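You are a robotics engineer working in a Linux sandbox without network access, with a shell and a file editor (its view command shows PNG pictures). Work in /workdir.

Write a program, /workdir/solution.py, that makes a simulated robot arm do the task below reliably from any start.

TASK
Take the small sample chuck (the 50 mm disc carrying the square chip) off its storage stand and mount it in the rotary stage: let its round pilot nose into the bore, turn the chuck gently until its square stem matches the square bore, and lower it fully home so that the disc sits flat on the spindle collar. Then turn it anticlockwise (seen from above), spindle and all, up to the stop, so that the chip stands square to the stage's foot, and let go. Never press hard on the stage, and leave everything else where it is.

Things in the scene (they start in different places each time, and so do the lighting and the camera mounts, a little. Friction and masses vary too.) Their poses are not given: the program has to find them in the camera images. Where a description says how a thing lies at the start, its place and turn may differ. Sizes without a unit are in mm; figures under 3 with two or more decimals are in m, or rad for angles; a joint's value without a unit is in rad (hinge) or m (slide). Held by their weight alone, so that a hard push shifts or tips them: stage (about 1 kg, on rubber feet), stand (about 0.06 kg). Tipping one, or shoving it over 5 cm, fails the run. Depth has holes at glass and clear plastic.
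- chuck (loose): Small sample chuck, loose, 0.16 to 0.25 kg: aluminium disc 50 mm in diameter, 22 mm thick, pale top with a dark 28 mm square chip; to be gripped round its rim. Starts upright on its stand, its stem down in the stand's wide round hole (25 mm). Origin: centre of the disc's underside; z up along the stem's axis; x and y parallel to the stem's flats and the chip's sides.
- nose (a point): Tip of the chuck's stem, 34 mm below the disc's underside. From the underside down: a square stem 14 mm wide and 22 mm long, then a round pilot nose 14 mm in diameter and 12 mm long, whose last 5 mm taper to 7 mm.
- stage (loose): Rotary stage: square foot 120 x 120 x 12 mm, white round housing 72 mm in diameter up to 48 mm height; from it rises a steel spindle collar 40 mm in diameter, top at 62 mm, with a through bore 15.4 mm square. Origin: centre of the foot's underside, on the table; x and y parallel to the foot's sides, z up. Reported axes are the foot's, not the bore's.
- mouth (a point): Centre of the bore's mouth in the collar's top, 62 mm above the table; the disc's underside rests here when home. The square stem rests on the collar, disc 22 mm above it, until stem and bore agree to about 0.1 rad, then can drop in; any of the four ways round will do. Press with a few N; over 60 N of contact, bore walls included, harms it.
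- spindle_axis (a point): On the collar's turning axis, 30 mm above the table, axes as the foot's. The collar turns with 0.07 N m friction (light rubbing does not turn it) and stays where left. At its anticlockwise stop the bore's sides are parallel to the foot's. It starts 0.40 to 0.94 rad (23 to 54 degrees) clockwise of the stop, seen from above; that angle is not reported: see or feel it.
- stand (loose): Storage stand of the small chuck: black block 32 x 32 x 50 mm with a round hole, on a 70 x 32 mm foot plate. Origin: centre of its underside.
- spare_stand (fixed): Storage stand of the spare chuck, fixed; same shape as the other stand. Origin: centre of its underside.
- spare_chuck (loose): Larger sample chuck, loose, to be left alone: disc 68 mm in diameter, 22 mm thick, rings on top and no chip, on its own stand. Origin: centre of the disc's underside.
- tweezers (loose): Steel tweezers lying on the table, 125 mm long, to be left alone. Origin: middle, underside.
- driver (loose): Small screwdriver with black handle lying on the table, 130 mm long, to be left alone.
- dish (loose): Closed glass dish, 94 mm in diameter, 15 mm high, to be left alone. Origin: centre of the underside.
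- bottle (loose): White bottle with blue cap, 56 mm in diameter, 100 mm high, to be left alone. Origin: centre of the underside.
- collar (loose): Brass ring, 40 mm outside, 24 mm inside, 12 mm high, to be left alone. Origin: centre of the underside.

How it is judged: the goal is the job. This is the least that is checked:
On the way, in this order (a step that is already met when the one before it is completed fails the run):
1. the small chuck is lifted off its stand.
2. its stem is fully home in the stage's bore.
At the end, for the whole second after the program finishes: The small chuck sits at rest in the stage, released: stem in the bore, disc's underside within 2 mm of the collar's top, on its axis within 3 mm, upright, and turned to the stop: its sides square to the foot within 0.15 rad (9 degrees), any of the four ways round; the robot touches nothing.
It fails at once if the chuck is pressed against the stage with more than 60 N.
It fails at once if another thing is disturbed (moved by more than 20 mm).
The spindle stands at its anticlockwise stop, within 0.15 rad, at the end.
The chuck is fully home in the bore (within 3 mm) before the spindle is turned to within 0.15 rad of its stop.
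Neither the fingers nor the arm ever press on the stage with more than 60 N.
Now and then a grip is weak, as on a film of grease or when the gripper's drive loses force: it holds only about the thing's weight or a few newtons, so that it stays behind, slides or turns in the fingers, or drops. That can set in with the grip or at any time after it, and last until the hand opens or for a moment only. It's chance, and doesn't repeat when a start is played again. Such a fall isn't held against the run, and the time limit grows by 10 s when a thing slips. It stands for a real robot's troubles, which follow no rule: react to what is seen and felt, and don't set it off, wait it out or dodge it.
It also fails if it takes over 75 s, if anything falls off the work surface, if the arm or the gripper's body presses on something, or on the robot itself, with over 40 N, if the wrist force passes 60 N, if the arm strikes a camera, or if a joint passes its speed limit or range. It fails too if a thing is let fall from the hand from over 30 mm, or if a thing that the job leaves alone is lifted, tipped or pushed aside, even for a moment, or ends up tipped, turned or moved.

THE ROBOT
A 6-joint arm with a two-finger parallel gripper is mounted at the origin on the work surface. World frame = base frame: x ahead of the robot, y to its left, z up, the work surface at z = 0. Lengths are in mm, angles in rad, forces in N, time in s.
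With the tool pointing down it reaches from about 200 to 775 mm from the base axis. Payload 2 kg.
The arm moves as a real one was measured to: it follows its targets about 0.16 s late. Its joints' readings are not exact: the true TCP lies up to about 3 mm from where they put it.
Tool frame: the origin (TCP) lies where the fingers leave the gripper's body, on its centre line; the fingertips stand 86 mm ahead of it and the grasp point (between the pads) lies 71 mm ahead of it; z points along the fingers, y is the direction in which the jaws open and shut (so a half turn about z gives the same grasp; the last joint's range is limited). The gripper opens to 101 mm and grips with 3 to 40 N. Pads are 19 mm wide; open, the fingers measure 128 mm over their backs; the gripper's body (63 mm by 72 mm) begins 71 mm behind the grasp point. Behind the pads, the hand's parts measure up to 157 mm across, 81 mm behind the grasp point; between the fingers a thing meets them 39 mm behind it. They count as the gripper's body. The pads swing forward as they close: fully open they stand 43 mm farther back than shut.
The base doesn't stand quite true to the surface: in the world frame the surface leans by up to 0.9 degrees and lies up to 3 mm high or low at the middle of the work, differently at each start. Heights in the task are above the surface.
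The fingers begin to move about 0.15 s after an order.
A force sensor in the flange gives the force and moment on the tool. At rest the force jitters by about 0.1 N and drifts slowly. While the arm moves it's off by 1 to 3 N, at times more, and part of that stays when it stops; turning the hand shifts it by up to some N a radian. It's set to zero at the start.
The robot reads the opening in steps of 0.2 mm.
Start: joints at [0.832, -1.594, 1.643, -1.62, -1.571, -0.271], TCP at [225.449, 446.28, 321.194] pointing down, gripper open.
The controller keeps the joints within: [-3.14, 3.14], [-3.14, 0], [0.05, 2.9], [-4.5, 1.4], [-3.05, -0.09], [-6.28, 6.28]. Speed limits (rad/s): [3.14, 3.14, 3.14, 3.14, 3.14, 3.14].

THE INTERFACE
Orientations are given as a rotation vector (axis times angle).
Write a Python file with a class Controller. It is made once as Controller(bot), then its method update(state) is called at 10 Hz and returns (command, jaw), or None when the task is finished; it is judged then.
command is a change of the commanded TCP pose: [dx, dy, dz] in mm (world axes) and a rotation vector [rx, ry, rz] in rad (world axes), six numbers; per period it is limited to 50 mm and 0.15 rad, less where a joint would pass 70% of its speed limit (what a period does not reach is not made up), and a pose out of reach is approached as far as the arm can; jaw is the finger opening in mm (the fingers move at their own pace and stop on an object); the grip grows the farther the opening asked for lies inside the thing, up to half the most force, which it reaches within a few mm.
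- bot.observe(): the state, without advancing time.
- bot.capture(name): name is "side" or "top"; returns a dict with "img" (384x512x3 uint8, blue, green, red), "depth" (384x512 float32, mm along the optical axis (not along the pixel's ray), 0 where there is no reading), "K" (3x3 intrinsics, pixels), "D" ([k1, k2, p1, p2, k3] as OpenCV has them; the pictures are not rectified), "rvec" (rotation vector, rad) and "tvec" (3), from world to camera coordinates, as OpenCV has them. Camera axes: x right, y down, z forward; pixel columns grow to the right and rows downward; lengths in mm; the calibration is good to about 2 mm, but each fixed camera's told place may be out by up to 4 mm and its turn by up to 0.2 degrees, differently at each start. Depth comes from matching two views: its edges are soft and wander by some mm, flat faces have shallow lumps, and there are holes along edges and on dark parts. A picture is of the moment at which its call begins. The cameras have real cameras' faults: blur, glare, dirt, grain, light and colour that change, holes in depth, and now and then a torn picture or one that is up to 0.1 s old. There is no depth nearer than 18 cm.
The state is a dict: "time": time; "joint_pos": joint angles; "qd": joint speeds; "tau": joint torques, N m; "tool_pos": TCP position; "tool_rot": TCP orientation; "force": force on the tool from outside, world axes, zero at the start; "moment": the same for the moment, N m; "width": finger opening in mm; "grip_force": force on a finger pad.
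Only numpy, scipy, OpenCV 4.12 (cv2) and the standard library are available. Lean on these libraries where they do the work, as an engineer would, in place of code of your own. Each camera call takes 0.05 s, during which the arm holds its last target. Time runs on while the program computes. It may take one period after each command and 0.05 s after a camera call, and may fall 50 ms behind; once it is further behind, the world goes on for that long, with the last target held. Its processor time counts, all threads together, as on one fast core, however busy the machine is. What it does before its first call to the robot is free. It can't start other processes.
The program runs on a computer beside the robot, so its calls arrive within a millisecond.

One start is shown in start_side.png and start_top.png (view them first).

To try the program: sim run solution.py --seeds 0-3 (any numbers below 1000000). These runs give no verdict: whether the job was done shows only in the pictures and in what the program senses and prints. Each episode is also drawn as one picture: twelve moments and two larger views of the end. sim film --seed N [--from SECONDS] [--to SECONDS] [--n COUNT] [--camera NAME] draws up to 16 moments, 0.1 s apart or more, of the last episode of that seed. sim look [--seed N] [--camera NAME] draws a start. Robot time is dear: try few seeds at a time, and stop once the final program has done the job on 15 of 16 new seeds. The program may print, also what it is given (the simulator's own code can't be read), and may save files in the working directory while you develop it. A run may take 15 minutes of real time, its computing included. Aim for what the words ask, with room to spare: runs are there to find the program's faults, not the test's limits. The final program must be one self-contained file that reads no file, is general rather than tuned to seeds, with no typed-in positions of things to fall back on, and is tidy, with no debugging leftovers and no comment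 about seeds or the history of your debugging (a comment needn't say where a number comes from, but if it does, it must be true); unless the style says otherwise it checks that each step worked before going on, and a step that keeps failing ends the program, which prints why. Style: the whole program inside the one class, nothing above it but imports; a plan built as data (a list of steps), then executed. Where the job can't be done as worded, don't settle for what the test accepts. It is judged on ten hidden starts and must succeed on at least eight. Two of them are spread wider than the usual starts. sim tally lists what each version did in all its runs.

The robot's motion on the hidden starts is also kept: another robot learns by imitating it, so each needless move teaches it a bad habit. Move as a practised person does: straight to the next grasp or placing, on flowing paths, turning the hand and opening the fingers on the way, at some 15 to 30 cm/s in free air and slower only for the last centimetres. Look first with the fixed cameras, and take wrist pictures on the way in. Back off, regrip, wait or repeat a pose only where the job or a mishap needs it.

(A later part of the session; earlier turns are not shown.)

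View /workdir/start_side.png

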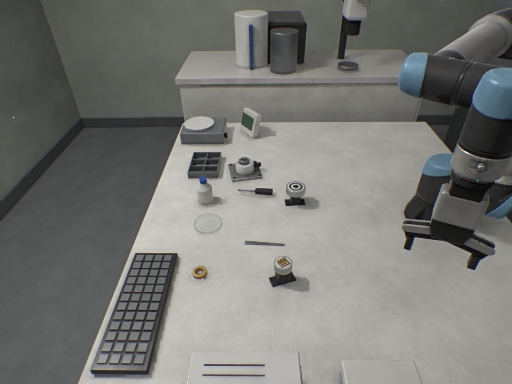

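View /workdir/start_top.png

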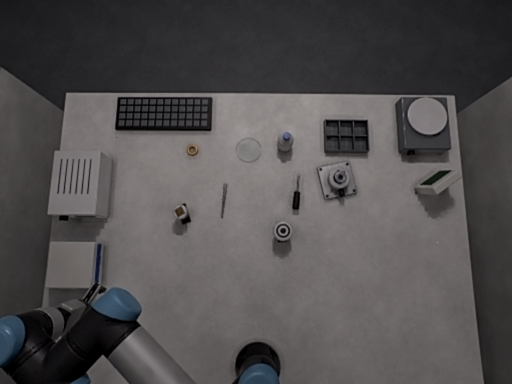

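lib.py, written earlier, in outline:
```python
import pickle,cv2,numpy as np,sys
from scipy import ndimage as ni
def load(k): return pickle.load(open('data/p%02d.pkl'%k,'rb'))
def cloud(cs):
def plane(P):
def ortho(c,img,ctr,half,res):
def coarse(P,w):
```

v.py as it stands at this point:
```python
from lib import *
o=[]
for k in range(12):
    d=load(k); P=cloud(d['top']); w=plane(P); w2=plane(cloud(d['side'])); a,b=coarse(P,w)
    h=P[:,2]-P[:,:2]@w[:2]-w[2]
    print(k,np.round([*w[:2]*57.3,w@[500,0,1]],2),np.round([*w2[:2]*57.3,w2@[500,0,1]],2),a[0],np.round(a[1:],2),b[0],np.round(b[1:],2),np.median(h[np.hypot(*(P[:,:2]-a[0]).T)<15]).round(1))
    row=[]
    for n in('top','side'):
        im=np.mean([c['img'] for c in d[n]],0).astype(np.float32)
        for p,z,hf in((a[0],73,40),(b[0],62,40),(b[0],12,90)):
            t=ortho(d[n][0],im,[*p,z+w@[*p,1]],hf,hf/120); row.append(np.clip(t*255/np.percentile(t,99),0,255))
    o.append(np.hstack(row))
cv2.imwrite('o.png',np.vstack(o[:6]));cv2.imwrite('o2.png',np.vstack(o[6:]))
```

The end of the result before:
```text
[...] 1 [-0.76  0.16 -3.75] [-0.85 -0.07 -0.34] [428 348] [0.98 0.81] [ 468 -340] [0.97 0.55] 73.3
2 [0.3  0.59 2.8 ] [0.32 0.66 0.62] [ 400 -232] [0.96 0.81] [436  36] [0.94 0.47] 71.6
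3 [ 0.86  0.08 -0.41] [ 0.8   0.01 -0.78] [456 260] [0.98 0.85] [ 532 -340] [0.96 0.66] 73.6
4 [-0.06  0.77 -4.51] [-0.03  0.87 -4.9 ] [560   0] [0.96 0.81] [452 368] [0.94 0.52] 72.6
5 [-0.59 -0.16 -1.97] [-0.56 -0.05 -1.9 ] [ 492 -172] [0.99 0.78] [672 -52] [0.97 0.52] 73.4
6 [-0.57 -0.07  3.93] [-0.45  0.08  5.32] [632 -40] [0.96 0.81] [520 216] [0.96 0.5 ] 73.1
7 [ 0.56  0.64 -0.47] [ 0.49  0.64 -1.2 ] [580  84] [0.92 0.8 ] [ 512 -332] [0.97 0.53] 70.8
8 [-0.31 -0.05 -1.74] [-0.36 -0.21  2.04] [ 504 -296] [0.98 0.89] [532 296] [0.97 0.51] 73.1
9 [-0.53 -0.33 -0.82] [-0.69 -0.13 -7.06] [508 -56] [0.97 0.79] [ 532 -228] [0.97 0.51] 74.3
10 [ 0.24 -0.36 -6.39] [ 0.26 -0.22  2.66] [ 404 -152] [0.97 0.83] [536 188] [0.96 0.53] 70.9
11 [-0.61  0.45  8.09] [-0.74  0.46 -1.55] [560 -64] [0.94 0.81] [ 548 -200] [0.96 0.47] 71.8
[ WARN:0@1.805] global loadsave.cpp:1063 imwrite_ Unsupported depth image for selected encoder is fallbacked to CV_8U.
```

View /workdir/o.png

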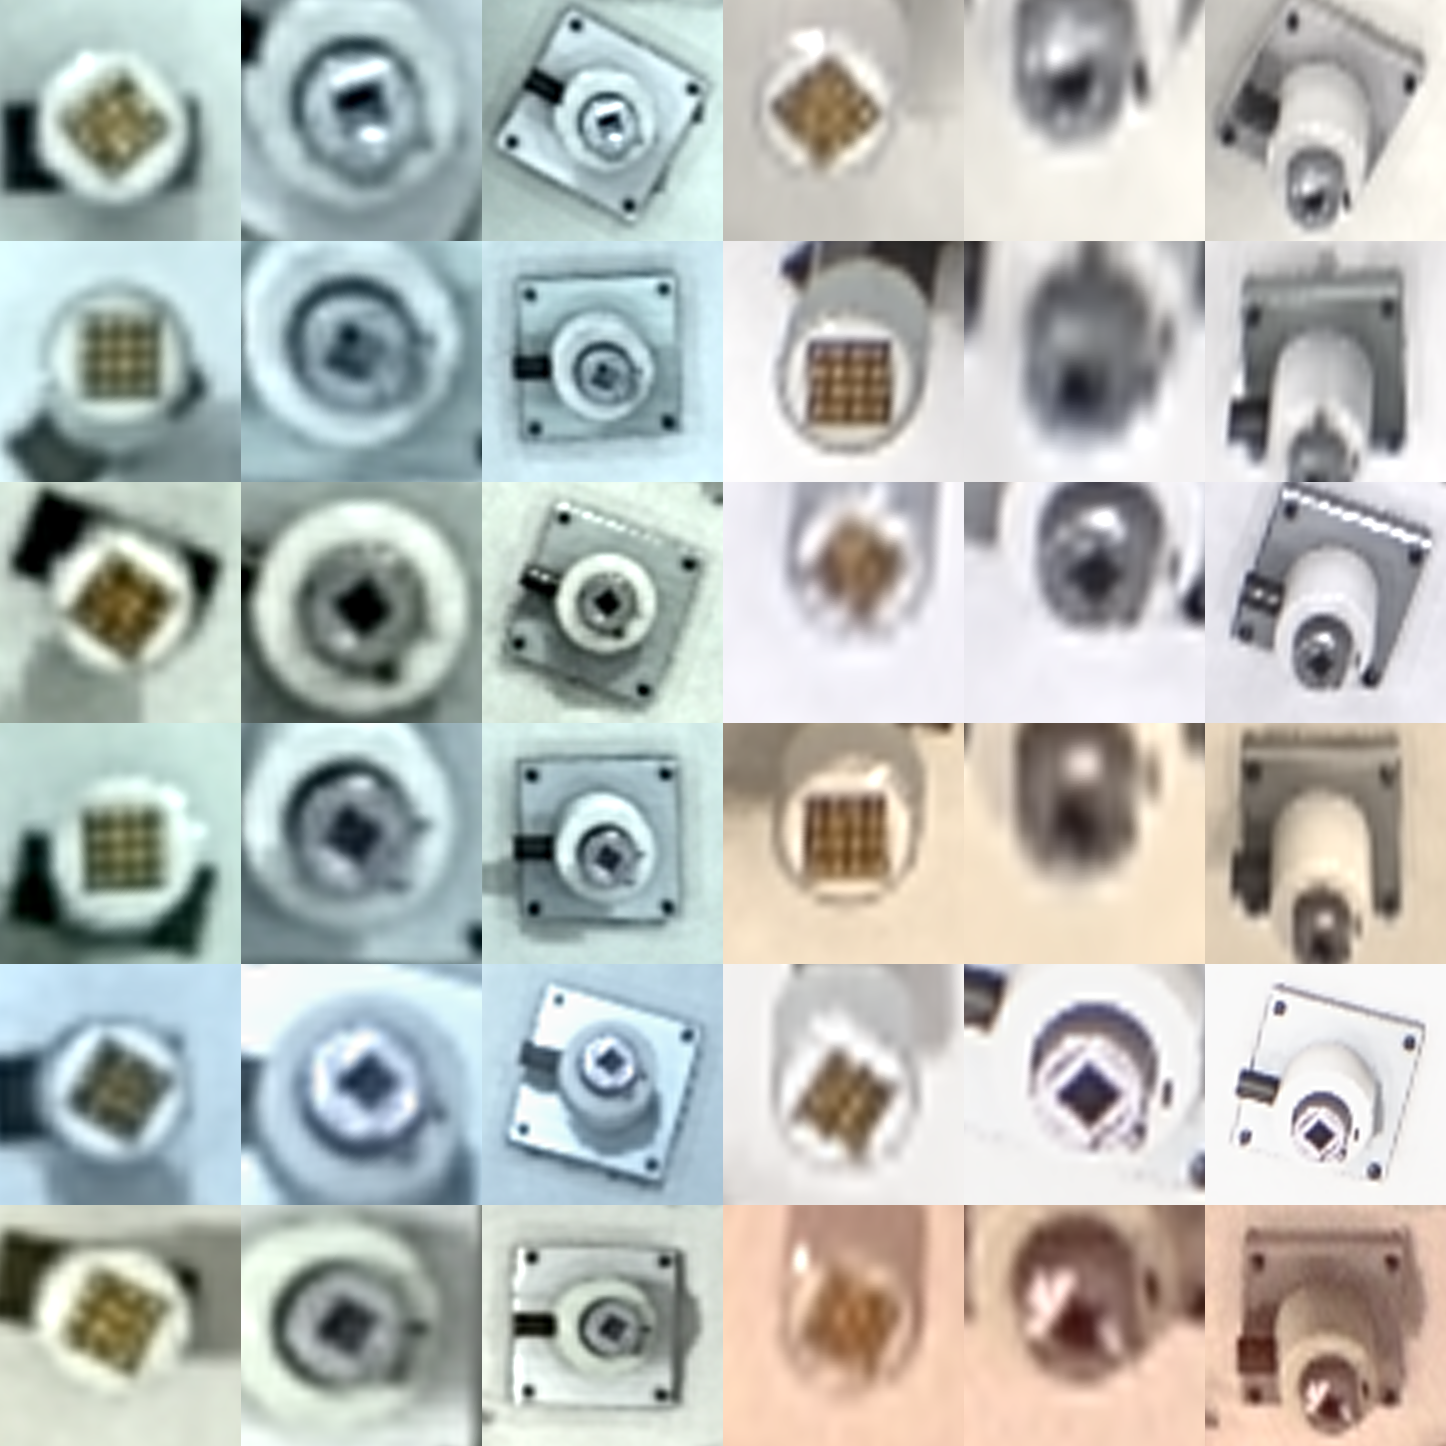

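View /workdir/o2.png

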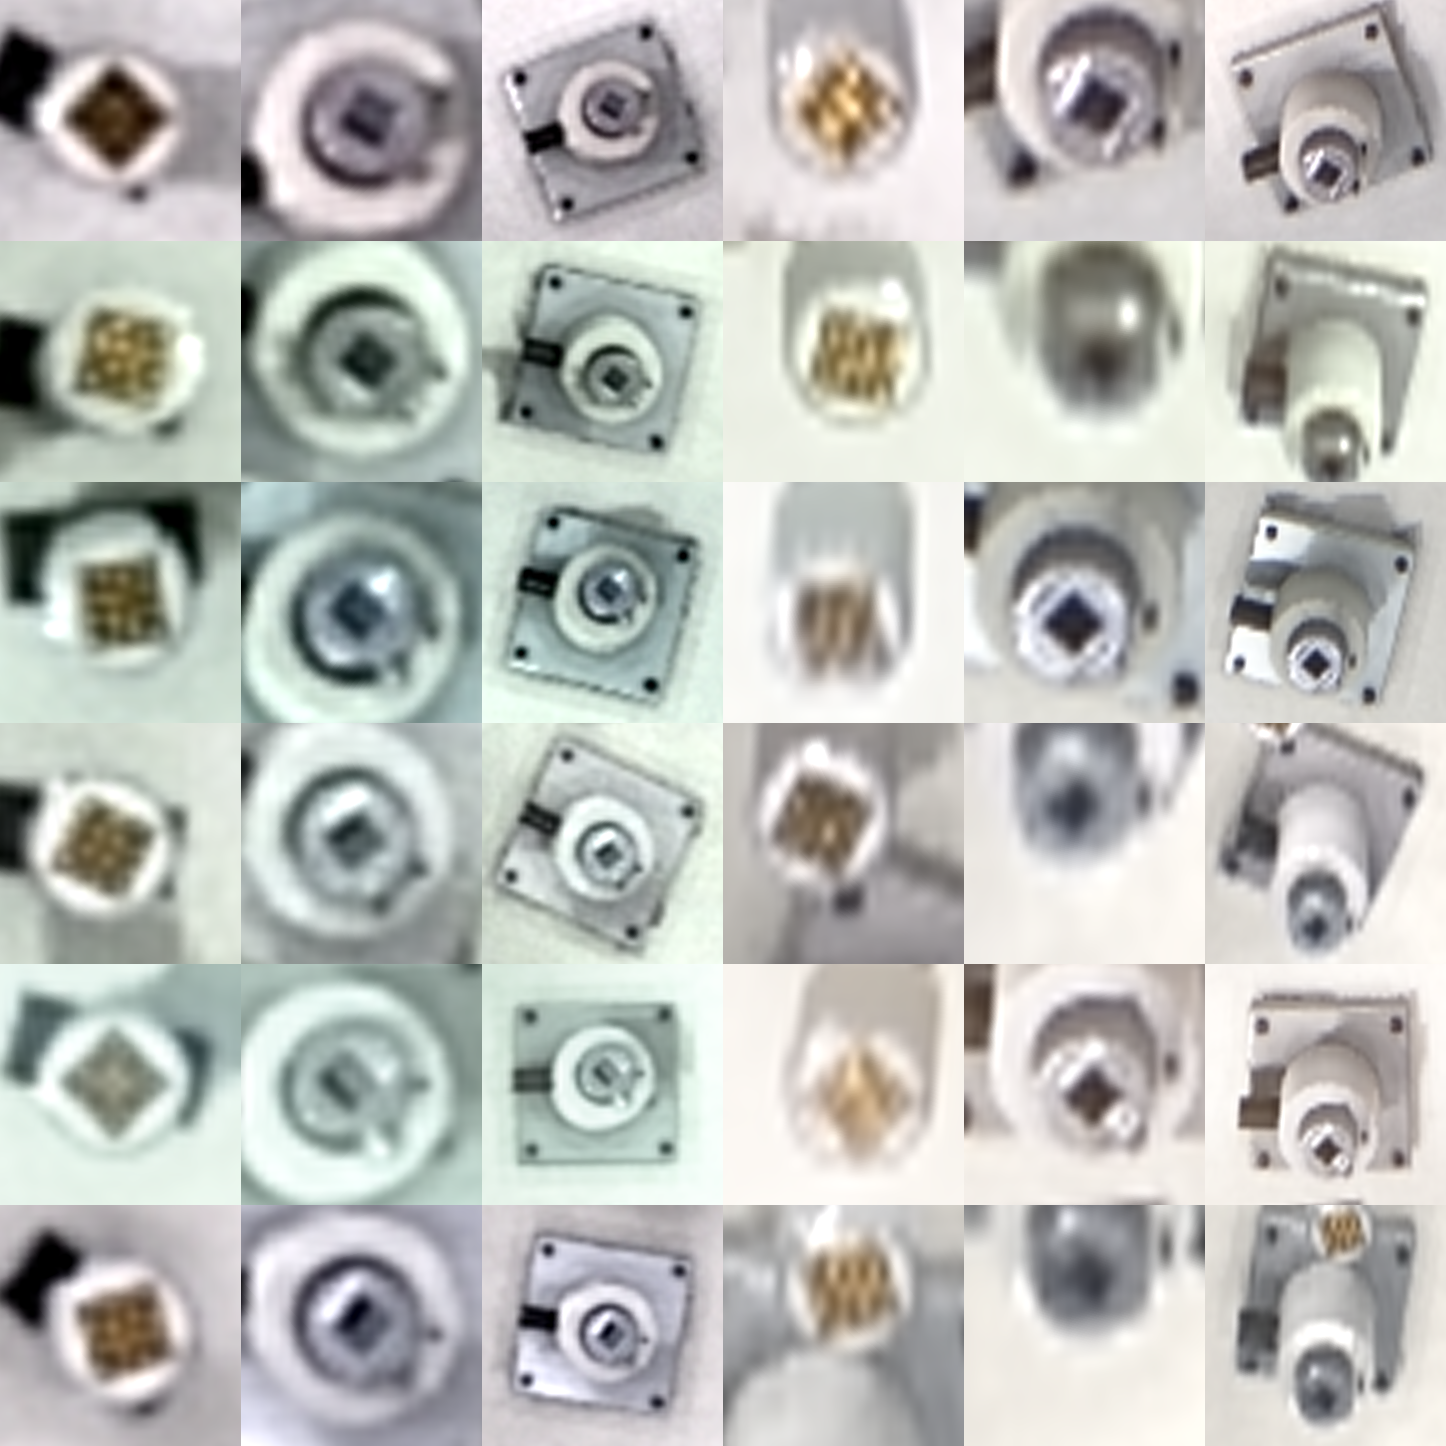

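```bash
cd /workdir; cat >> lib.py <<'E'
from scipy.optimize import least_squares
from scipy.special import ndtr
def proj(c,P): return cv2.projectPoints(np.asarray(P,float).reshape(-1,3),c['rvec'],c['tvec'],c['K'],c['D'])[0].reshape(-1,2)
def pixels(c,img,ctr,r):
    uv=proj(c,np.array(ctr)+[[0,0,0],[1,0,0],[0,1,0]]); J=np.linalg.inv((uv[1:]-uv[0]).T)
    n=int(r*np.abs(uv[1:]-uv[0]).sum(0).max())+2
    v,u=np.mgrid[-n:n+1,-n:n+1]; px=np.c_[u.ravel(),v.ravel()]+np.round(uv[0]).astype(int)
    xy=(px-uv[0])@J.T; m=np.hypot(*xy.T)<r
    return xy[m],img[px[m,1],px[m,0]].astype(float),J
def sq(xy,J,x,y,a,side,blur=.6):
    R=np.array([[np.cos(a),np.sin(a)],[-np.sin(a),np.cos(a)]]); q=(xy-[x,y])@R.T; s=blur*np.linalg.norm(R@J,axis=1)
    return (ndtr((side/2-q)/s)-ndtr((-side/2-q)/s)).prod(1)
def fitsq(c,img,ctr,side,r,reach):
    half=r+reach; o=ortho(c,img,ctr,half,1.)[::-1].copy()
    g=np.arange(-r,r+1); X,Y=np.meshgrid(g,g); mask=(np.hypot(X,Y)<=r); best=(-9,)
    for a in np.arange(0,np.pi/2,np.pi/16):
        t=-sq(np.c_[X.ravel(),Y.ravel()],np.eye(2)*3,0,0,a,side).reshape(X.shape)
        s=cv2.matchTemplate(o,t.astype(np.float32),cv2.TM_CCOEFF_NORMED,mask=mask.astype(np.float32)); _,v,_,l=cv2.minMaxLoc(s)
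        best=max(best,(v,l,a))
    ctr=np.array(ctr)+[best[1][0]-reach,best[1][1]-reach,0]
    xy,val,J=pixels(c,img,ctr,r); val=(val-val.mean())/val.std()
    f=least_squares(lambda p:p[3]-p[4]*sq(xy,J,*p[:3],side)-val,[0,0,best[2],1,2],loss='soft_l1',f_scale=.3,x_scale=[1,1,.1,.1,.1])
    return ctr+[*f.x[:2],0],f.x[2]%(np.pi/2),np.corrcoef(-sq(xy,J,*f.x[:3],side),val)[0,1]
def screws(c,img,ctr,reach=12,yaws=np.arange(0,np.pi/2,.02),S=49):
    o=np.log(ortho(c,img,ctr,100,1.)[::-1].clip(0)+10)
    o=cv2.GaussianBlur(o,(0,0),1.5)
    b=cv2.morphologyEx(o,cv2.MORPH_BLACKHAT,cv2.getStructuringElement(cv2.MORPH_ELLIPSE,(17,17)))
    b=np.sqrt(b); best=(-9,)
    for a in yaws:
        t=a+np.pi/4+np.arange(4)*np.pi/2; q=np.round(S*2**.5*np.c_[np.cos(t),np.sin(t)]).astype(int)
        s=sum(b[100+y-reach:101+y+reach,100+x-reach:101+x+reach] for x,y in q); _,v,_,l=cv2.minMaxLoc(s)
        if v>best[0]: best=(v,l,a,q)
    out=[]
    for q in best[3]:
        p=np.array(ctr)+[*(q+best[1]-reach),0]
        xy,val,J=pixels(c,img,p,9); val=val/np.median(val); C=np.linalg.inv(J@J.T*.3+np.eye(2)*4)
        f=least_squares(lambda w:w[2]-w[3]*np.exp(-.5*(((xy-w[:2])@C)*(xy-w[:2])).sum(1))-val,[0,0,1,.7],loss='soft_l1',f_scale=.1)
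        out.append([*(p[:2]+f.x[:2]),f.x[3]/f.x[2],np.std(f.fun)])
    return np.array(out),best[2]
E
cat > v.py <<'E'
from lib import *
np.set_printoptions(precision=2,suppress=True,linewidth=200)
for k in range(12):
    d=load(k); P=cloud(d['top']); w=plane(P); a,b=coarse(P,w); w[2]-=w@[500,0,1]
    for n in('top','side'):
        c=d[n][0]; im=np.median([c['img'] for c in d[n]],0).astype(np.float32)
        p,ya,q=fitsq(c,im[...,0].copy(),[*a[0],73+w@[*a[0],1]],28,22,14)
        s,fy=screws(c,im.mean(2),[*b[0],13+w@[*b[0],1]],14)
        m=s[:,:2].mean(0); z=(s[:,0]-m[0])+1j*(s[:,1]-m[1]); fy=np.angle(-(z**4).sum())/4
        bp,ba,bq=fitsq(c,im.mean(2),[*m,62+w@[*m,1]],15.4,14,3)
        print(k,n[0],'chip',p[:2],'%.2f %.2f'%(ya,q),'foot',m,'%.3f'%fy,abs(z)/2**.5,s[:,2],'bore',bp[:2]-m,'%.2f %.2f'%((fy-ba)%(np.pi/2),bq))
E
python3 v.py
```

```text
0 t chip [450.35 106.61] 0.71 0.97 foot [ 500.57 -192.94] -0.499 [50.13 50.31 49.99 50.2 ] [1.2  1.23 1.14 1.14] bore [0.07 0.86] 0.75 0.84
0 s chip [445.22 105.14] 0.71 0.95 foot [ 494.94 -194.93] -0.501 [48.9  50.2  49.71 50.31] [0.94 0.97 0.69 1.08] bore [-0.    2.13] 0.24 0.71
1 t chip [428.65 348.23] 1.56 0.92 foot [ 465.3  -336.81] 0.040 [50.16 49.81 50.36 49.59] [1.02 1.   1.04 1.27] bore [-0.04  0.47] 0.54 0.92
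1 s chip [430.98 343.35] 0.01 0.91 foot [ 468.   -337.98] 0.099 [46.24 46.09 50.71 42.67] [    0.69     0.81     0.97 10217.85] bore [-0.04 -5.5 ] 0.34 0.97
2 t chip [ 400.44 -234.29] 0.94 0.97 foot [437.02  34.68] -0.353 [50.21 49.88 50.29 50.01] [1.25 1.31 1.39 1.29] bore [-0.13 -0.16] 0.54 0.95
2 s chip [ 403.82 -224.99] 0.96 0.93 foot [439.81  39.95] -0.353 [49.78 48.61 49.14 49.19] [0.96 0.66 1.12 1.13] bore [-0.24  1.85] 0.49 0.93
3 t chip [456.55 257.75] 0.04 0.97 foot [ 529.84 -338.45] 0.015 [49.85 50.39 49.99 50.36] [1.21 1.24 1.31 1.14] bore [-0.4   1.48] 0.55 0.92
3 s chip [456.7  262.32] 0.01 0.92 foot [ 528.18 -334.21] 0.001 [47.59 50.93 48.57 50.52] [0.79 0.74 0.74 0.57] bore [1.44 1.39] 0.84 0.94
4 t chip [558.85  -2.57] 1.03 0.97 foot [454.   367.78] -0.269 [50.04 49.97 50.01 50.11] [0.65 0.78 0.88 0.9 ] bore [ 0.38 -0.58] 0.50 0.97
4 s chip [560.7   -0.79] 1.02 0.94 foot [454.28 366.71] -0.261 [50.   49.79 50.03 49.72] [1.02 1.01 1.08 1.09] bore [0.   0.68] 0.49 0.95
5 t chip [ 490.12 -170.49] 1.12 0.98 foot [666.99 -52.67] -0.027 [49.96 49.86 49.95 49.84] [1.18 1.05 1.1  1.11] bore [-0.48  0.71] 0.48 0.97
5 s chip [ 495.29 -168.  ] 1.16 0.91 foot [670.61 -51.38] -0.016 [49.8  50.48 50.04 50.49] [0.94 0.81 0.73 0.86] bore [-0.24  1.08] 0.30 0.79
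6 t chip [631.62 -39.  ] 0.81 0.97 foot [523.34 218.27] 0.355 [50.21 50.41 50.19 50.13] [1.3  1.33 1.32 1.34] bore [-0.68 -0.96] 0.81 0.92
6 s chip [633.24 -40.65] 0.85 0.83 foot [524.75 215.36] 0.356 [50.74 50.14 50.35 50.16] [1.32 0.91 1.1  1.01] bore [-0.08  1.55] 0.87 0.87
7 t chip [580.57  84.96] 1.35 0.95 foot [ 514.53 -332.22] -0.222 [50.03 49.69 50.07 50.01] [1.2  1.25 1.41 1.3 ] bore [-0.55  0.63] 0.44 0.91
7 s chip [584.24  85.67] 1.36 0.92 foot [ 517.96 -332.44] -0.213 [49.18 49.59 49.71 49.53] [0.69 0.61 0.99 0.76] bore [-0.62  0.91] 0.48 0.96
8 t chip [ 504.7  -295.89] 0.15 0.96 foot [531.3  294.07] -0.245 [50.29 50.13 50.12 49.85] [1.39 1.27 1.76 1.4 ] bore [-1.52 -1.88] 0.43 0.85
8 s chip [ 502.82 -301.01] 0.13 0.92 foot [528.47 289.45] -0.240 [50.17 50.2  50.15 50.03] [1.25 1.1  1.19 1.04] bore [0.1 1. ] 0.53 0.97
9 t chip [502.53 -57.74] 1.12 0.96 foot [ 529.72 -227.95] -0.434 [49.91 50.23 49.65 50.06] [0.94 1.04 0.99 0.94] bore [-0.35  1.08] 0.49 0.90
9 s chip [500.86 -48.26] 1.13 0.92 foot [ 527.02 -218.7 ] -0.448 [48.74 48.67 50.31 50.77] [0.68 0.71 0.38 0.76] bore [1.58 4.07] 0.38 0.98
10 t chip [ 401.68 -150.92] 0.78 0.97 foot [531.63 188.18] 0.012 [49.86 49.98 49.95 49.84] [0.69 0.81 0.73 0.79] bore [-2.88 -0.61] 0.89 0.85
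10 s chip [ 411.6  -147.88] 0.75 0.91 foot [540.12 187.97] 0.008 [49.67 50.34 50.1  50.17] [0.87 0.9  0.73 0.78] bore [-0.9   1.79] 0.76 0.92
11 t chip [562.85 -66.66] 0.29 0.97 foot [ 549.19 -201.49] -0.165 [50.07 50.26 50.28 50.36] [1.06 1.04 1.04 1.03] bore [0.28 0.63] 0.52 0.85
11 s chip [562.38 -62.6 ] 0.27 0.91 foot [ 548.71 -197.19] -0.153 [49.62 50.3  48.47 49.53] [0.68 0.53 0.86 0.67] bore [-0.11  1.47] 0.47 0.94
```

```bash
cd /workdir; mkdir -p log; cat lib.py > exp.py; cat >> exp.py <<'E'
import os
from scipy.spatial.transform import Rotation as Ro
class Controller:
    def __init__(s,bot):
        s.bot=bot; s.g=s.run(); s.log=[]; s.shots={}; s.tag=''; s.jaw=101
    def update(s,st):
        s.st=st
        if not s.log: s.p=st['tool_pos'].copy(); s.R=Ro.from_rotvec(st['tool_rot']); s.yaw=np.arctan2(*s.R.apply([1,0,0])[1::-1])
        s.log.append(dict(st,cmd=s.p.copy(),yaw=s.yaw,tag=s.tag))
        r=next(s.g,None)
        if r is None:
            pickle.dump((s.log,s.shots),open('/workdir/log/e%02d.pkl'%len(os.listdir('/workdir/log')),'wb'))
        return r
    def go(s,p,yaw):
        R=s.T*Ro.from_euler('z',yaw)*Ro.from_euler('x',np.pi)
        c=np.r_[p-s.p,(R*s.R.inv()).as_rotvec()]; s.p=np.array(p);s.R=R;s.yaw=yaw
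        return c,s.jaw
    def line(s,p,yaw,T):
        p0,y0=s.p,s.yaw
        for t in np.linspace(0,1,int(T*10)+1)[1:]:
            u=t*t*(3-2*t); yield s.go(p0+(p-p0)*u,y0+(yaw-y0)*u)
    def wait(s,n):
        for i in range(n): yield s.go(s.p,s.yaw)
    def shot(s,k): s.shots[k]=(s.st,s.bot.capture('side'),s.bot.capture('top'))
    def run(s):
        s.shot('0'); _,sd,tp=s.shots['0']
        P=cloud([tp]); w=plane(P); a,b=coarse(P,w); w[2]-=w@[500,0,1]
        C=[];S=[]
        for c in(tp,sd):
            im=c['img'].astype(np.float32)
            p,ya,q=fitsq(c,im[...,0].copy(),[*a[0],73+w@[*a[0],1]],28,22,14)
            sc,fy=screws(c,im.mean(2),[*b[0],13+w@[*b[0],1]],14)
            m=sc[:,:2].mean(0); z=(sc[:,0]-m[0])+1j*(sc[:,1]-m[1]); fy=np.angle(-(z**4).sum())/4
            bp,ba,bq=fitsq(c,im.mean(2),[*m,62+w@[*m,1]],15.4,14,3)
            C.append((p,ya));S.append((np.r_[m,62+w@[*m,1]],fy,ba))
        print(C,S,w)
        off=(C[1][0]-C[0][0])*.4; c=C[0][0]+off; m=S[0][0]+off
        n=np.r_[-w[:2],1]; n/=np.linalg.norm(n); s.T=Ro.align_vectors([n],[[0,0,1]])[0]
        d=(S[0][2]-C[0][1]+np.pi/4)%(np.pi/2)-np.pi/4; y0=np.pi/2-d/2; y1=y0+d
        g=c+n*(80-23); s.jaw=75
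        s.tag='app'
        yield from s.line(g+n*60,y0,3); yield from s.line(g,y0,1); yield from s.wait(3); s.shot('pre')
        s.tag='close';s.jaw=40; yield from s.wait(12); s.shot('grip')
        s.tag='lift';yield from s.line(g+n*75,y0,1)
        h=m+n*80
        s.tag='carry';yield from s.line(h+n*63,y1,2);yield from s.line(h+n*42,y1,.6); s.tag='hover';yield from s.wait(5); s.shot('hover')
        s.tag='down';f0=s.st['force'].copy()
        while (s.p-h)@n>-5 and np.linalg.norm(s.st['force']-f0)<6: yield s.go(s.p-n*.7,s.yaw)
        s.tag='hold';yield from s.wait(8); s.shot('down'); print('h',h,(s.p-h)@n)
        if (s.p-h)@n<5:
            s.tag='back'
            while (s.st['force']-f0)[2]>5: yield s.go(s.p+n*.1,s.yaw)
            s.tag='turn'; m0=s.st['moment'][2]
            while abs(s.st['moment'][2]-m0)<.22 and s.yaw<y1+1.1: yield s.go(s.p,s.yaw+.02)
            yield from s.wait(5); s.shot('turned');s.jaw=75;s.tag='open';yield from s.wait(8)
            yield from s.line(s.p+n*60,s.yaw,1);s.shot('end')
E
cat > pl.py <<'E'
import pickle,sys,numpy as np
from scipy.spatial.transform import Rotation as Ro
np.set_printoptions(precision=2,suppress=True,linewidth=200,floatmode='fixed')
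L=pickle.load(open(sys.argv[1],'rb'))[0]
for s in L:
    if len(sys.argv)>2 and s['tag'] not in sys.argv[2:]: continue
    y=np.arctan2(*Ro.from_rotvec(s['tool_rot']).apply([1,0,0])[1::-1])
    print('%.1f'%s['time'],s['tag'],s['tool_pos'],s['cmd']-s['tool_pos'],'%.3f %.3f'%(s['yaw'],y),s['force'],np.round(s['moment']*1000).astype(int),'%.1f %.1f'%(s['width'],s['grip_force']))
E
sim run exp.py --seeds 2; python3 pl.py log/e00.pkl; ls pics
```

```text
seed 2: ran (13.66 s, 0.16 s of it while the program computed)
  peaks (forces smoothed over 0.04 s; joint_speed as a share of its limit): {'wrist_N': 5.1, 'joint_speed': 0.44}
  printed:
    [(array([ 400.42263345, -234.33566201,   70.15416173]), np.float64(0.9342923447315538)), (array([ 403.82564942, -224.86282361,   70.15416173]), np.float64(0.9578926690604374))] [(array([437.02143994,  34.66932941,  62.04397685]), np.float64(-0.3521049210304581), np.float64(0.6813810825404873)), (array([439.79054238,  39.96912197,  62.11135882]), np.float64(-0.35297780641938137), np.float64(0.7213079075925197))] [ 0.00489329  0.01015737 -2.44664442]
    h [437.9912081   37.64592697 142.03889268] 32.90000000000004
seed 2 drawn, picture: /workdir/pics/film_13_2.png
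1 run
0.0  [225.45 446.28 321.19] [0.00 0.00 0.00] 1.103 1.103 [0.00 0.00 0.00] [0 2 2] 100.8 0.0
0.4 app [225.54 446.09 321.15] [ 0.48 -2.03 -0.40] 1.105 1.103 [ 0.03 -0.04  0.09] [23 16 -3] 100.8 0.0
0.5 app [225.95 444.41 320.79] [ 1.73 -6.77 -1.31] 1.111 1.105 [ 0.04  0.55 -0.24] [40 35 12] 98.2 0.0
0.6 app [227.19 439.65 319.88] [  3.17 -12.35  -2.45] 1.120 1.109 [-0.04  0.66  0.20] [ 43  21 -25] 90.2 0.0
0.7 app [229.44 431.23 318.25] [  4.55 -17.90  -3.57] 1.132 1.117 [-0.53  1.26  0.12] [ 39   6 -10] 78.6 0.0
0.8 app [232.68 419.15 315.89] [  5.79 -23.09  -4.63] 1.147 1.127 [0.00 0.00 0.00] [44 22 11] 75.0 0.0
0.9 app [236.83 403.62 312.90] [  6.90 -27.86  -5.65] 1.165 1.141 [0.97 0.31 0.07] [36 19 -9] 75.0 0.0
1.0 app [241.82 384.92 309.28] [  7.87 -32.16  -6.58] 1.185 1.157 [-0.38  0.66  1.78] [17  1 -4] 75.0 0.0
1.1 app [247.58 363.35 305.10] [  8.70 -36.00  -7.42] 1.207 1.176 [-0.61 -0.26  0.94] [24  0  8] 75.0 0.0
1.2 app [254.00 339.20 300.39] [  9.41 -39.38  -8.16] 1.231 1.197 [-0.59  0.01  0.70] [ 8 28 11] 75.0 0.0
1.3 app [261.00 312.81 295.22] [ 10.01 -42.31  -8.78] 1.257 1.220 [-0.44 -0.84 -0.55] [18 22  9] 75.0 0.0
1.4 app [268.52 284.47 289.64] [ 10.49 -44.81  -9.30] 1.284 1.245 [-0.41 -0.48 -2.11] [20 14  6] 75.0 0.0
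1.5 app [276.45 254.49 283.72] [ 10.87 -46.88  -9.71] 1.312 1.271 [ 1.20  1.12 -1.88] [0 0 6] 75.0 0.0
1.6 app [284.70 223.20 277.48] [ 11.16 -48.53  -9.98] 1.341 1.299 [ 0.02  2.00 -1.06] [-13  13  13] 75.0 0.0
1.7 app [293.21 190.91 271.02] [ 11.35 -49.79 -10.16] 1.370 1.327 [-0.81 -0.11 -0.82] [-25  28   3] 75.0 0.0
1.8 app [301.88 157.92 264.40] [ 11.45 -50.64 -10.23] 1.400 1.356 [ 1.40 -1.13 -0.78] [-30  11  21] 75.0 0.0
1.9 app [310.65 124.50 257.69] [ 11.46 -51.08 -10.22] 1.430 1.385 [ 0.72  0.41 -0.73] [-30  23  19] 75.0 0.0
2.0 app [319.42  90.94 250.98] [ 11.38 -51.06 -10.13] 1.459 1.415 [-0.91  0.59  0.51] [-17   6   6] 75.0 0.0
2.1 app [328.12  57.49 244.32] [ 11.22 -50.56  -9.99] 1.488 1.444 [ 0.81 -0.46 -1.56] [-28   6  10] 75.0 0.0
2.2 app [336.68  24.43 237.86] [ 10.97 -49.55  -9.87] 1.516 1.473 [0.59 1.08 0.02] [-34  11 -11] 75.0 0.0
2.3 app [344.93  -7.90 231.46] [ 10.71 -48.06  -9.56] 1.543 1.501 [0.20 0.47 0.10] [-32  -2  20] 75.0 0.0
2.4 app [352.89 -39.25 225.32] [ 10.35 -46.04  -9.22] 1.569 1.529 [ 0.29  1.25 -0.40] [-47  14  13] 75.0 0.0
2.5 app [360.48 -69.28 219.45] [  9.90 -43.52  -8.80] 1.593 1.555 [-0.70 -0.17 -1.20] [-38  -1  13] 75.0 0.0
2.6 app [367.62 -97.68 213.89] [  9.34 -40.54  -8.25] 1.615 1.580 [0.56 0.81 1.04] [-53   0  24] 75.0 0.0
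2.7 app [ 374.26 -124.13  208.68] [  8.67 -37.09  -7.59] 1.635 1.603 [-1.28  1.23 -0.73] [-78  -1  24] 75.0 0.0
2.8 app [ 380.34 -148.35  203.90] [  7.85 -33.16  -6.82] 1.653 1.624 [ 0.51  2.86 -2.02] [-75 -10  30] 75.0 0.0
2.9 app [ 385.76 -169.98  199.58] [  6.91 -28.81  -5.92] 1.668 1.643 [-0.21  1.35 -0.97] [-91  10  19] 75.0 0.0
3.0 app [ 390.45 -188.76  195.81] [  5.84 -23.99  -4.91] 1.681 1.659 [-0.16  0.51 -0.17] [-85 -11  30] 75.0 0.0
3.1 app [ 394.36 -204.37  192.67] [  4.61 -18.73  -3.81] 1.690 1.673 [-0.48  0.29  0.30] [-89  -9  34] 75.0 0.0
3.2 app [ 397.39 -216.50  190.21] [  3.24 -13.02  -2.63] 1.695 1.684 [0.80 0.63 0.81] [-97 -17  24] 75.0 0.0
3.3 app [ 399.47 -224.85  188.49] [ 1.74 -6.88 -1.35] 1.697 1.691 [ 0.18  0.27 -0.62] [-119   -1   11] 75.0 0.0
3.4 app [ 400.60 -229.36  187.44] [ 0.62 -2.36 -1.97] 1.697 1.695 [0.85 0.94 0.55] [-85   1  17] 75.0 0.0
3.5 app [ 401.06 -231.05  185.92] [ 0.18 -0.63 -5.01] 1.697 1.696 [0.93 1.10 0.33] [-64  12  23] 75.0 0.0
3.6 app [ 401.20 -231.50  182.44] [ 0.08 -0.11 -8.25] 1.697 1.697 [0.81 1.28 0.42] [-32  -1  16] 75.0 0.0
3.7 app [ 401.32 -231.64  176.92] [ -0.01   0.12 -10.89] 1.697 1.697 [-0.15  0.63 -0.05] [-24   4  16] 75.0 0.0
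3.8 app [ 401.38 -231.59  169.70] [ -0.02   0.16 -12.55] 1.697 1.697 [-0.71  1.37  0.96] [-19   2   1] 75.0 0.0
3.9 app [ 401.43 -231.54  161.42] [ -0.03   0.20 -13.15] 1.697 1.697 [0.43 0.64 1.48] [-41  -1  16] 75.0 0.0
4.0 app [ 401.45 -231.46  152.76] [ -0.01   0.20 -12.65] 1.697 1.697 [0.38 1.04 0.17] [-25   7   2] 75.0 0.0
4.1 app [ 401.48 -231.35  144.48] [ -0.00   0.16 -11.09] 1.697 1.697 [ 1.78  0.74 -0.63] [-26  15  19] 75.0 0.0
4.2 app [ 401.47 -231.25  137.25] [ 0.03  0.11 -8.42] 1.697 1.697 [-1.11  0.87  0.40] [-31  33   9] 75.0 0.0
4.3 app [ 401.46 -231.15  131.83] [ 0.04  0.03 -4.68] 1.697 1.697 [1.36 0.93 0.21] [-15  13  43] 75.0 0.0
4.4 app [ 401.47 -231.11  128.80] [ 0.03 -0.01 -1.65] 1.697 1.697 [0.90 1.01 0.10] [-35  13  15] 75.0 0.0
4.5 app [ 401.48 -231.11  127.62] [ 0.02 -0.02 -0.47] 1.697 1.697 [1.23 1.66 1.05] [-31  -2  19] 75.0 0.0
4.6 app [ 401.50 -231.12  127.29] [ 0.01 -0.01 -0.14] 1.697 1.697 [1.31 1.64 1.13] [-51  -2  30] 75.0 0.0
4.8 close [ 401.50 -231.12  127.16] [ 0.00 -0.01 -0.01] 1.697 1.697 [1.45 1.48 1.03] [-35  -4  27] 75.0 0.0
4.9 close [ 401.51 -231.12  127.16] [-0.00 -0.00 -0.01] 1.697 1.697 [1.90 1.62 0.62] [-41 -12  48] 69.9 0.0
5.0 close [ 401.46 -231.16  127.18] [ 0.04  0.04 -0.02] 1.697 1.697 [-1.13  1.04  1.82] [-176  647   23] 57.3 0.7
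5.1 close [ 401.59 -231.25  127.38] [-0.08  0.12 -0.23] 1.697 1.697 [0.17 2.09 4.19] [171 322  20] 49.3 18.9
5.2 close [ 401.58 -231.24  127.38] [-0.08  0.11 -0.23] 1.697 1.697 [0.07 1.79 4.67] [ 75 262  34] 49.3 18.9
5.3 close [ 401.58 -231.25  127.36] [-0.08  0.12 -0.21] 1.697 1.697 [0.61 1.52 4.05] [ 24 196  34] 49.3 19.2
5.4 close [ 401.58 -231.24  127.36] [-0.08  0.12 -0.21] 1.697 1.697 [0.60 1.41 4.18] [ 23 199  30] 49.3 19.2
5.5 close [ 401.57 -231.25  127.36] [-0.07  0.12 -0.21] 1.697 1.697 [0.78 1.68 4.05] [  9 192  20] 49.3 19.2
5.6 close [ 401.58 -231.24  127.36] [-0.08  0.11 -0.21] 1.697 1.697 [0.50 1.59 4.38] [ 21 186   7] 49.3 19.2
5.7 close [ 401.58 -231.24  127.36] [-0.08  0.11 -0.21] 1.697 1.697 [0.67 1.53 4.37] [ 32 199  31] 49.3 19.2
5.8 close [ 401.58 -231.24  127.36] [-0.08  0.11 -0.21] 1.697 1.697 [0.58 1.75 4.27] [ 17 196  33] 49.3 19.2
5.9 close [ 401.59 -231.24  127.37] [-0.08  0.11 -0.22] 1.697 1.697 [0.43 1.36 4.23] [ 47 185  24] 49.3 19.2
6.1 lift [ 401.52 -231.18  127.46] [-0.03  0.03  1.79] 1.697 1.697 [ 0.93  0.70 -0.78] [-107   15   15] 49.1 20.3
6.2 lift [ 401.35 -231.01  128.70] [ 0.11 -0.20  6.25] 1.697 1.697 [ 0.89  1.60 -2.34] [-13   9   3] 49.1 20.5
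6.3 lift [ 401.33 -231.07  132.82] [ 0.09 -0.22 10.53] 1.697 1.697 [ 1.17 -0.23 -2.97] [-2 30  2] 49.1 20.5
6.4 lift [ 401.35 -231.15  139.69] [ 0.03 -0.25 13.86] 1.697 1.697 [-0.39  1.34 -3.77] [-32  27  14] 49.1 20.5
6.5 lift [ 401.35 -231.30  148.72] [-0.03 -0.21 15.92] 1.697 1.697 [-0.58  1.45 -2.81] [-22   8  25] 49.1 20.5
6.6 lift [ 401.35 -231.45  159.08] [-0.08 -0.17 16.67] 1.697 1.697 [ 1.09  0.59 -3.37] [-26  17  24] 49.1 20.5
6.7 lift [ 401.33 -231.59  169.90] [-0.11 -0.13 16.04] 1.697 1.697 [-0.23  0.06 -3.46] [-20  17   8] 49.1 20.5
6.8 lift [ 401.29 -231.71  180.27] [-0.12 -0.10 14.08] 1.697 1.697 [ 1.84  1.02 -2.76] [-21  24  15] 49.1 20.5
6.9 lift [ 401.25 -231.78  189.30] [-0.10 -0.09 10.74] 1.697 1.697 [ 0.73  1.57 -1.79] [-18  -2  17] 49.1 20.5
7.0 lift [ 401.21 -231.85  196.11] [-0.07 -0.03  6.04] 1.697 1.697 [ 0.33  1.58 -1.90] [-28   0  12] 49.1 20.5
7.1 carry [ 401.20 -231.64  199.95] [0.20 1.70 2.22] 1.695 1.697 [ 0.32  0.77 -2.19] [-70  32   9] 49.1 20.5
7.2 carry [ 401.34 -230.20  201.40] [0.82 5.84 0.83] 1.690 1.696 [ 0.15  0.62 -2.04] [-92  31  28] 49.1 20.5
7.3 carry [ 401.87 -226.09  201.85] [ 1.49 10.54  0.47] 1.682 1.692 [-0.47  0.14 -2.16] [-105    7   12] 49.1 20.5
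7.4 carry [ 402.86 -218.89  202.03] [ 2.08 14.97  0.42] 1.671 1.685 [ 0.04  1.47 -2.20] [-108   20   26] 49.1 20.5
7.5 carry [ 404.29 -208.81  202.20] [ 2.56 18.93  0.40] 1.658 1.675 [ 0.08  0.13 -2.77] [-80  23   4] 49.1 20.5
7.6 carry [ 406.08 -196.11  202.36] [ 2.95 22.30  0.41] 1.643 1.663 [ 0.50  0.15 -1.68] [-62  12   8] 49.1 20.5
7.7 carry [ 408.17 -181.21  202.53] [ 3.26 25.08  0.43] 1.626 1.649 [ 1.64 -0.24 -2.82] [-48  34  14] 49.1 20.5
7.8 carry [ 410.51 -164.49  202.72] [ 3.49 27.25  0.45] 1.608 1.634 [-1.68  0.47 -2.83] [-61   8   7] 49.1 20.5
7.9 carry [ 413.03 -146.36  202.92] [ 3.64 28.82  0.45] 1.590 1.617 [-1.39 -0.53 -2.16] [-48  15  -1] 49.1 20.5
8.0 carry [ 415.68 -127.21  203.13] [ 3.73 29.77  0.46] 1.571 1.599 [-0.73  0.34 -1.62] [-21 -13  10] 49.1 20.5
8.1 carry [ 418.43 -107.50  203.37] [ 3.72 30.16  0.43] 1.552 1.580 [-0.20  1.20 -0.81] [-16   8  16] 49.1 20.5
8.2 carry [421.12 -87.53 203.56] [ 3.70 29.89  0.46] 1.533 1.562 [ 0.35 -0.22 -1.89] [-11   5   4] 49.1 20.5
8.3 carry [423.79 -67.80 203.76] [ 3.60 29.04  0.46] 1.516 1.543 [ 0.30  0.73 -3.37] [ 8 21 11] 49.1 20.5
8.4 carry [426.37 -48.65 203.97] [ 3.42 27.58  0.44] 1.499 1.525 [-0.74  0.46 -2.45] [11 15 19] 49.1 20.5
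8.5 carry [428.79 -30.50 204.17] [ 3.18 25.49  0.42] 1.484 1.508 [ 2.34 -0.31 -2.83] [22 19  3] 49.1 20.5
8.6 carry [431.01 -13.77 204.35] [ 2.87 22.81  0.38] 1.471 1.492 [ 0.28  0.44 -3.45] [38 -7 -6] 49.1 20.5
8.7 carry [432.97   1.18 204.50] [ 2.50 19.50  0.36] 1.460 1.478 [ 1.06  1.00 -3.08] [30  3 16] 49.1 20.5
8.8 carry [434.63  13.90 204.64] [ 2.03 15.58  0.31] 1.451 1.466 [ 0.80  0.41 -3.34] [64 16 -4] 49.1 20.5
8.9 carry [435.93  24.02 204.75] [ 1.49 11.03  0.26] 1.446 1.457 [-0.03  0.44 -2.11] [58 -4  7] 49.1 20.5
9.0 carry [436.84  31.12 204.82] [0.85 5.88 0.22] 1.444 1.450 [-0.24  0.87 -3.17] [ 70  -3 -11] 49.1 20.5
9.1 carry [437.34  34.98 204.73] [ 0.35  2.04 -1.25] 1.444 1.447 [ 0.18  0.29 -1.86] [68 -2 -5] 49.1 20.5
9.2 carry [437.55  36.44 203.64] [ 0.16  0.62 -4.05] 1.444 1.445 [ 0.38 -0.64 -2.59] [  9 -16   1] 49.1 20.5
9.3 carry [437.63  36.90 200.82] [ 0.11  0.22 -6.28] 1.444 1.445 [ 0.63  0.34 -2.91] [-3 16 13] 49.1 20.5
9.4 carry [437.66  37.07 196.59] [ 0.10  0.10 -7.11] 1.444 1.444 [ 0.69  0.79 -1.05] [-19 -12  14] 49.1 20.5
9.5 carry [437.67  37.14 191.89] [ 0.11  0.06 -6.30] 1.444 1.444 [ 0.67  0.14 -1.18] [ 9 -9  5] 49.1 20.5
9.6 carry [437.65  37.21 187.78] [ 0.14  0.01 -3.74] 1.444 1.444 [ 0.01 -0.36 -1.96] [-16   1  -4] 49.1 20.5
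9.7 hover [437.64  37.24 185.25] [ 0.15 -0.02 -1.21] 1.444 1.444 [ 0.90  0.17 -1.57] [ -7   8 -11] 49.1 20.5
9.8 hover [437.65  37.25 184.27] [ 0.14 -0.03 -0.23] 1.444 1.444 [ 0.10  0.41 -1.79] [-20   4  16] 49.1 20.5
9.9 hover [437.66  37.25 183.98] [ 0.12 -0.03  0.05] 1.444 1.444 [ 0.37  0.62 -1.95] [-27   3   1] 49.1 20.5
10.0 hover [437.68  37.25 183.91] [ 0.11 -0.03  0.13] 1.444 1.444 [ 0.14  0.51 -2.21] [-14  -4  17] 49.1 20.5
10.1 hover [437.67  37.25 183.87] [ 0.12 -0.03  0.16] 1.444 1.444 [ 0.29  0.42 -1.91] [-16   5   2] 49.1 20.5
10.3 down [437.69  37.25 183.82] [ 0.10 -0.03 -0.49] 1.444 1.444 [ 0.12  0.20 -2.01] [-14   7   1] 49.1 20.5
10.4 down [437.69  37.26 183.41] [ 0.10 -0.03 -0.77] 1.444 1.444 [ 0.51  0.19 -2.13] [-4 -5  4] 49.1 20.5
10.5 down [437.68  37.26 182.79] [ 0.12 -0.02 -0.86] 1.444 1.444 [ 0.27  0.26 -2.14] [-15 -10  -1] 49.1 20.5
10.6 down [437.69  37.27 182.12] [ 0.11 -0.02 -0.88] 1.444 1.444 [ 0.19  0.24 -2.17] [-11  -8   7] 49.1 20.5
10.7 down [437.69  37.28 181.43] [ 0.11 -0.02 -0.89] 1.444 1.444 [ 0.75  0.70 -2.46] [-24   4  10] 49.1 20.5
10.8 down [437.70  37.28 180.73] [ 0.11 -0.02 -0.89] 1.444 1.444 [ 0.64  0.63 -2.47] [ 6 -3  3] 49.1 20.5
10.9 down [437.70  37.29 180.03] [ 0.11 -0.02 -0.89] 1.444 1.444 [ 0.16  0.20 -1.90] [-33  23  12] 49.1 20.5
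11.0 down [437.70  37.30 179.33] [ 0.11 -0.02 -0.89] 1.444 1.444 [ 0.85 -0.47 -2.44] [-13  22 -10] 49.1 20.5
11.1 down [437.71  37.30 178.63] [ 0.11 -0.02 -0.89] 1.444 1.444 [ 0.55 -0.29 -2.33] [-2 10 12] 49.1 20.5
11.2 down [437.71  37.31 177.94] [ 0.11 -0.02 -0.90] 1.444 1.444 [ 0.59  0.32 -1.93] [-11  -2   6] 49.1 20.5
11.3 down [437.71  37.32 177.23] [ 0.11 -0.02 -0.90] 1.444 1.444 [ 0.58  0.22 -1.78] [-21   5  -9] 49.1 20.5
11.4 down [437.72  37.32 176.53] [ 0.11 -0.02 -0.89] 1.444 1.444 [-0.06 -0.28 -0.76] [-8 44 -3] 49.1 20.5
11.5 down [437.85  37.30 176.06] [-0.02  0.01 -1.12] 1.444 1.444 [-1.24  0.17  4.63] [-18 370  -6] 49.1 20.9
11.6 hold [437.90  37.27 175.56] [-0.07  0.04 -0.62] 1.444 1.444 [-1.21 -0.09  4.50] [-34 462  13] 49.1 21.3
11.7 hold [437.90  37.27 175.28] [-0.07  0.04 -0.35] 1.444 1.444 [-1.35  0.06  4.68] [-38 468  -7] 49.1 21.5
11.8 hold [437.90  37.27 175.19] [-0.07  0.04 -0.26] 1.444 1.444 [-1.09  0.07  4.73] [-31 505   6] 49.1 21.6
11.9 hold [437.91  37.27 175.18] [-0.08  0.04 -0.24] 1.444 1.444 [-1.01 -0.10  4.81] [-41 496  -1] 49.1 21.6
12.0 hold [437.91  37.27 175.16] [-0.08  0.04 -0.23] 1.444 1.444 [-1.12 -0.05  4.81] [-29 497   1] 49.1 21.6
12.1 hold [437.91  37.27 175.17] [-0.08  0.04 -0.23] 1.444 1.444 [-1.19 -0.25  4.55] [-34 506  21] 49.1 21.6
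12.2 hold [437.91  37.27 175.16] [-0.08  0.05 -0.22] 1.444 1.444 [-1.10 -0.08  4.68] [-28 512   0] 49.1 21.6
12.3 hold [437.91  37.27 175.16] [-0.08  0.04 -0.23] 1.444 1.444 [-1.11 -0.30  5.00] [-57 517  11] 49.1 21.6
film_13_2.png
```

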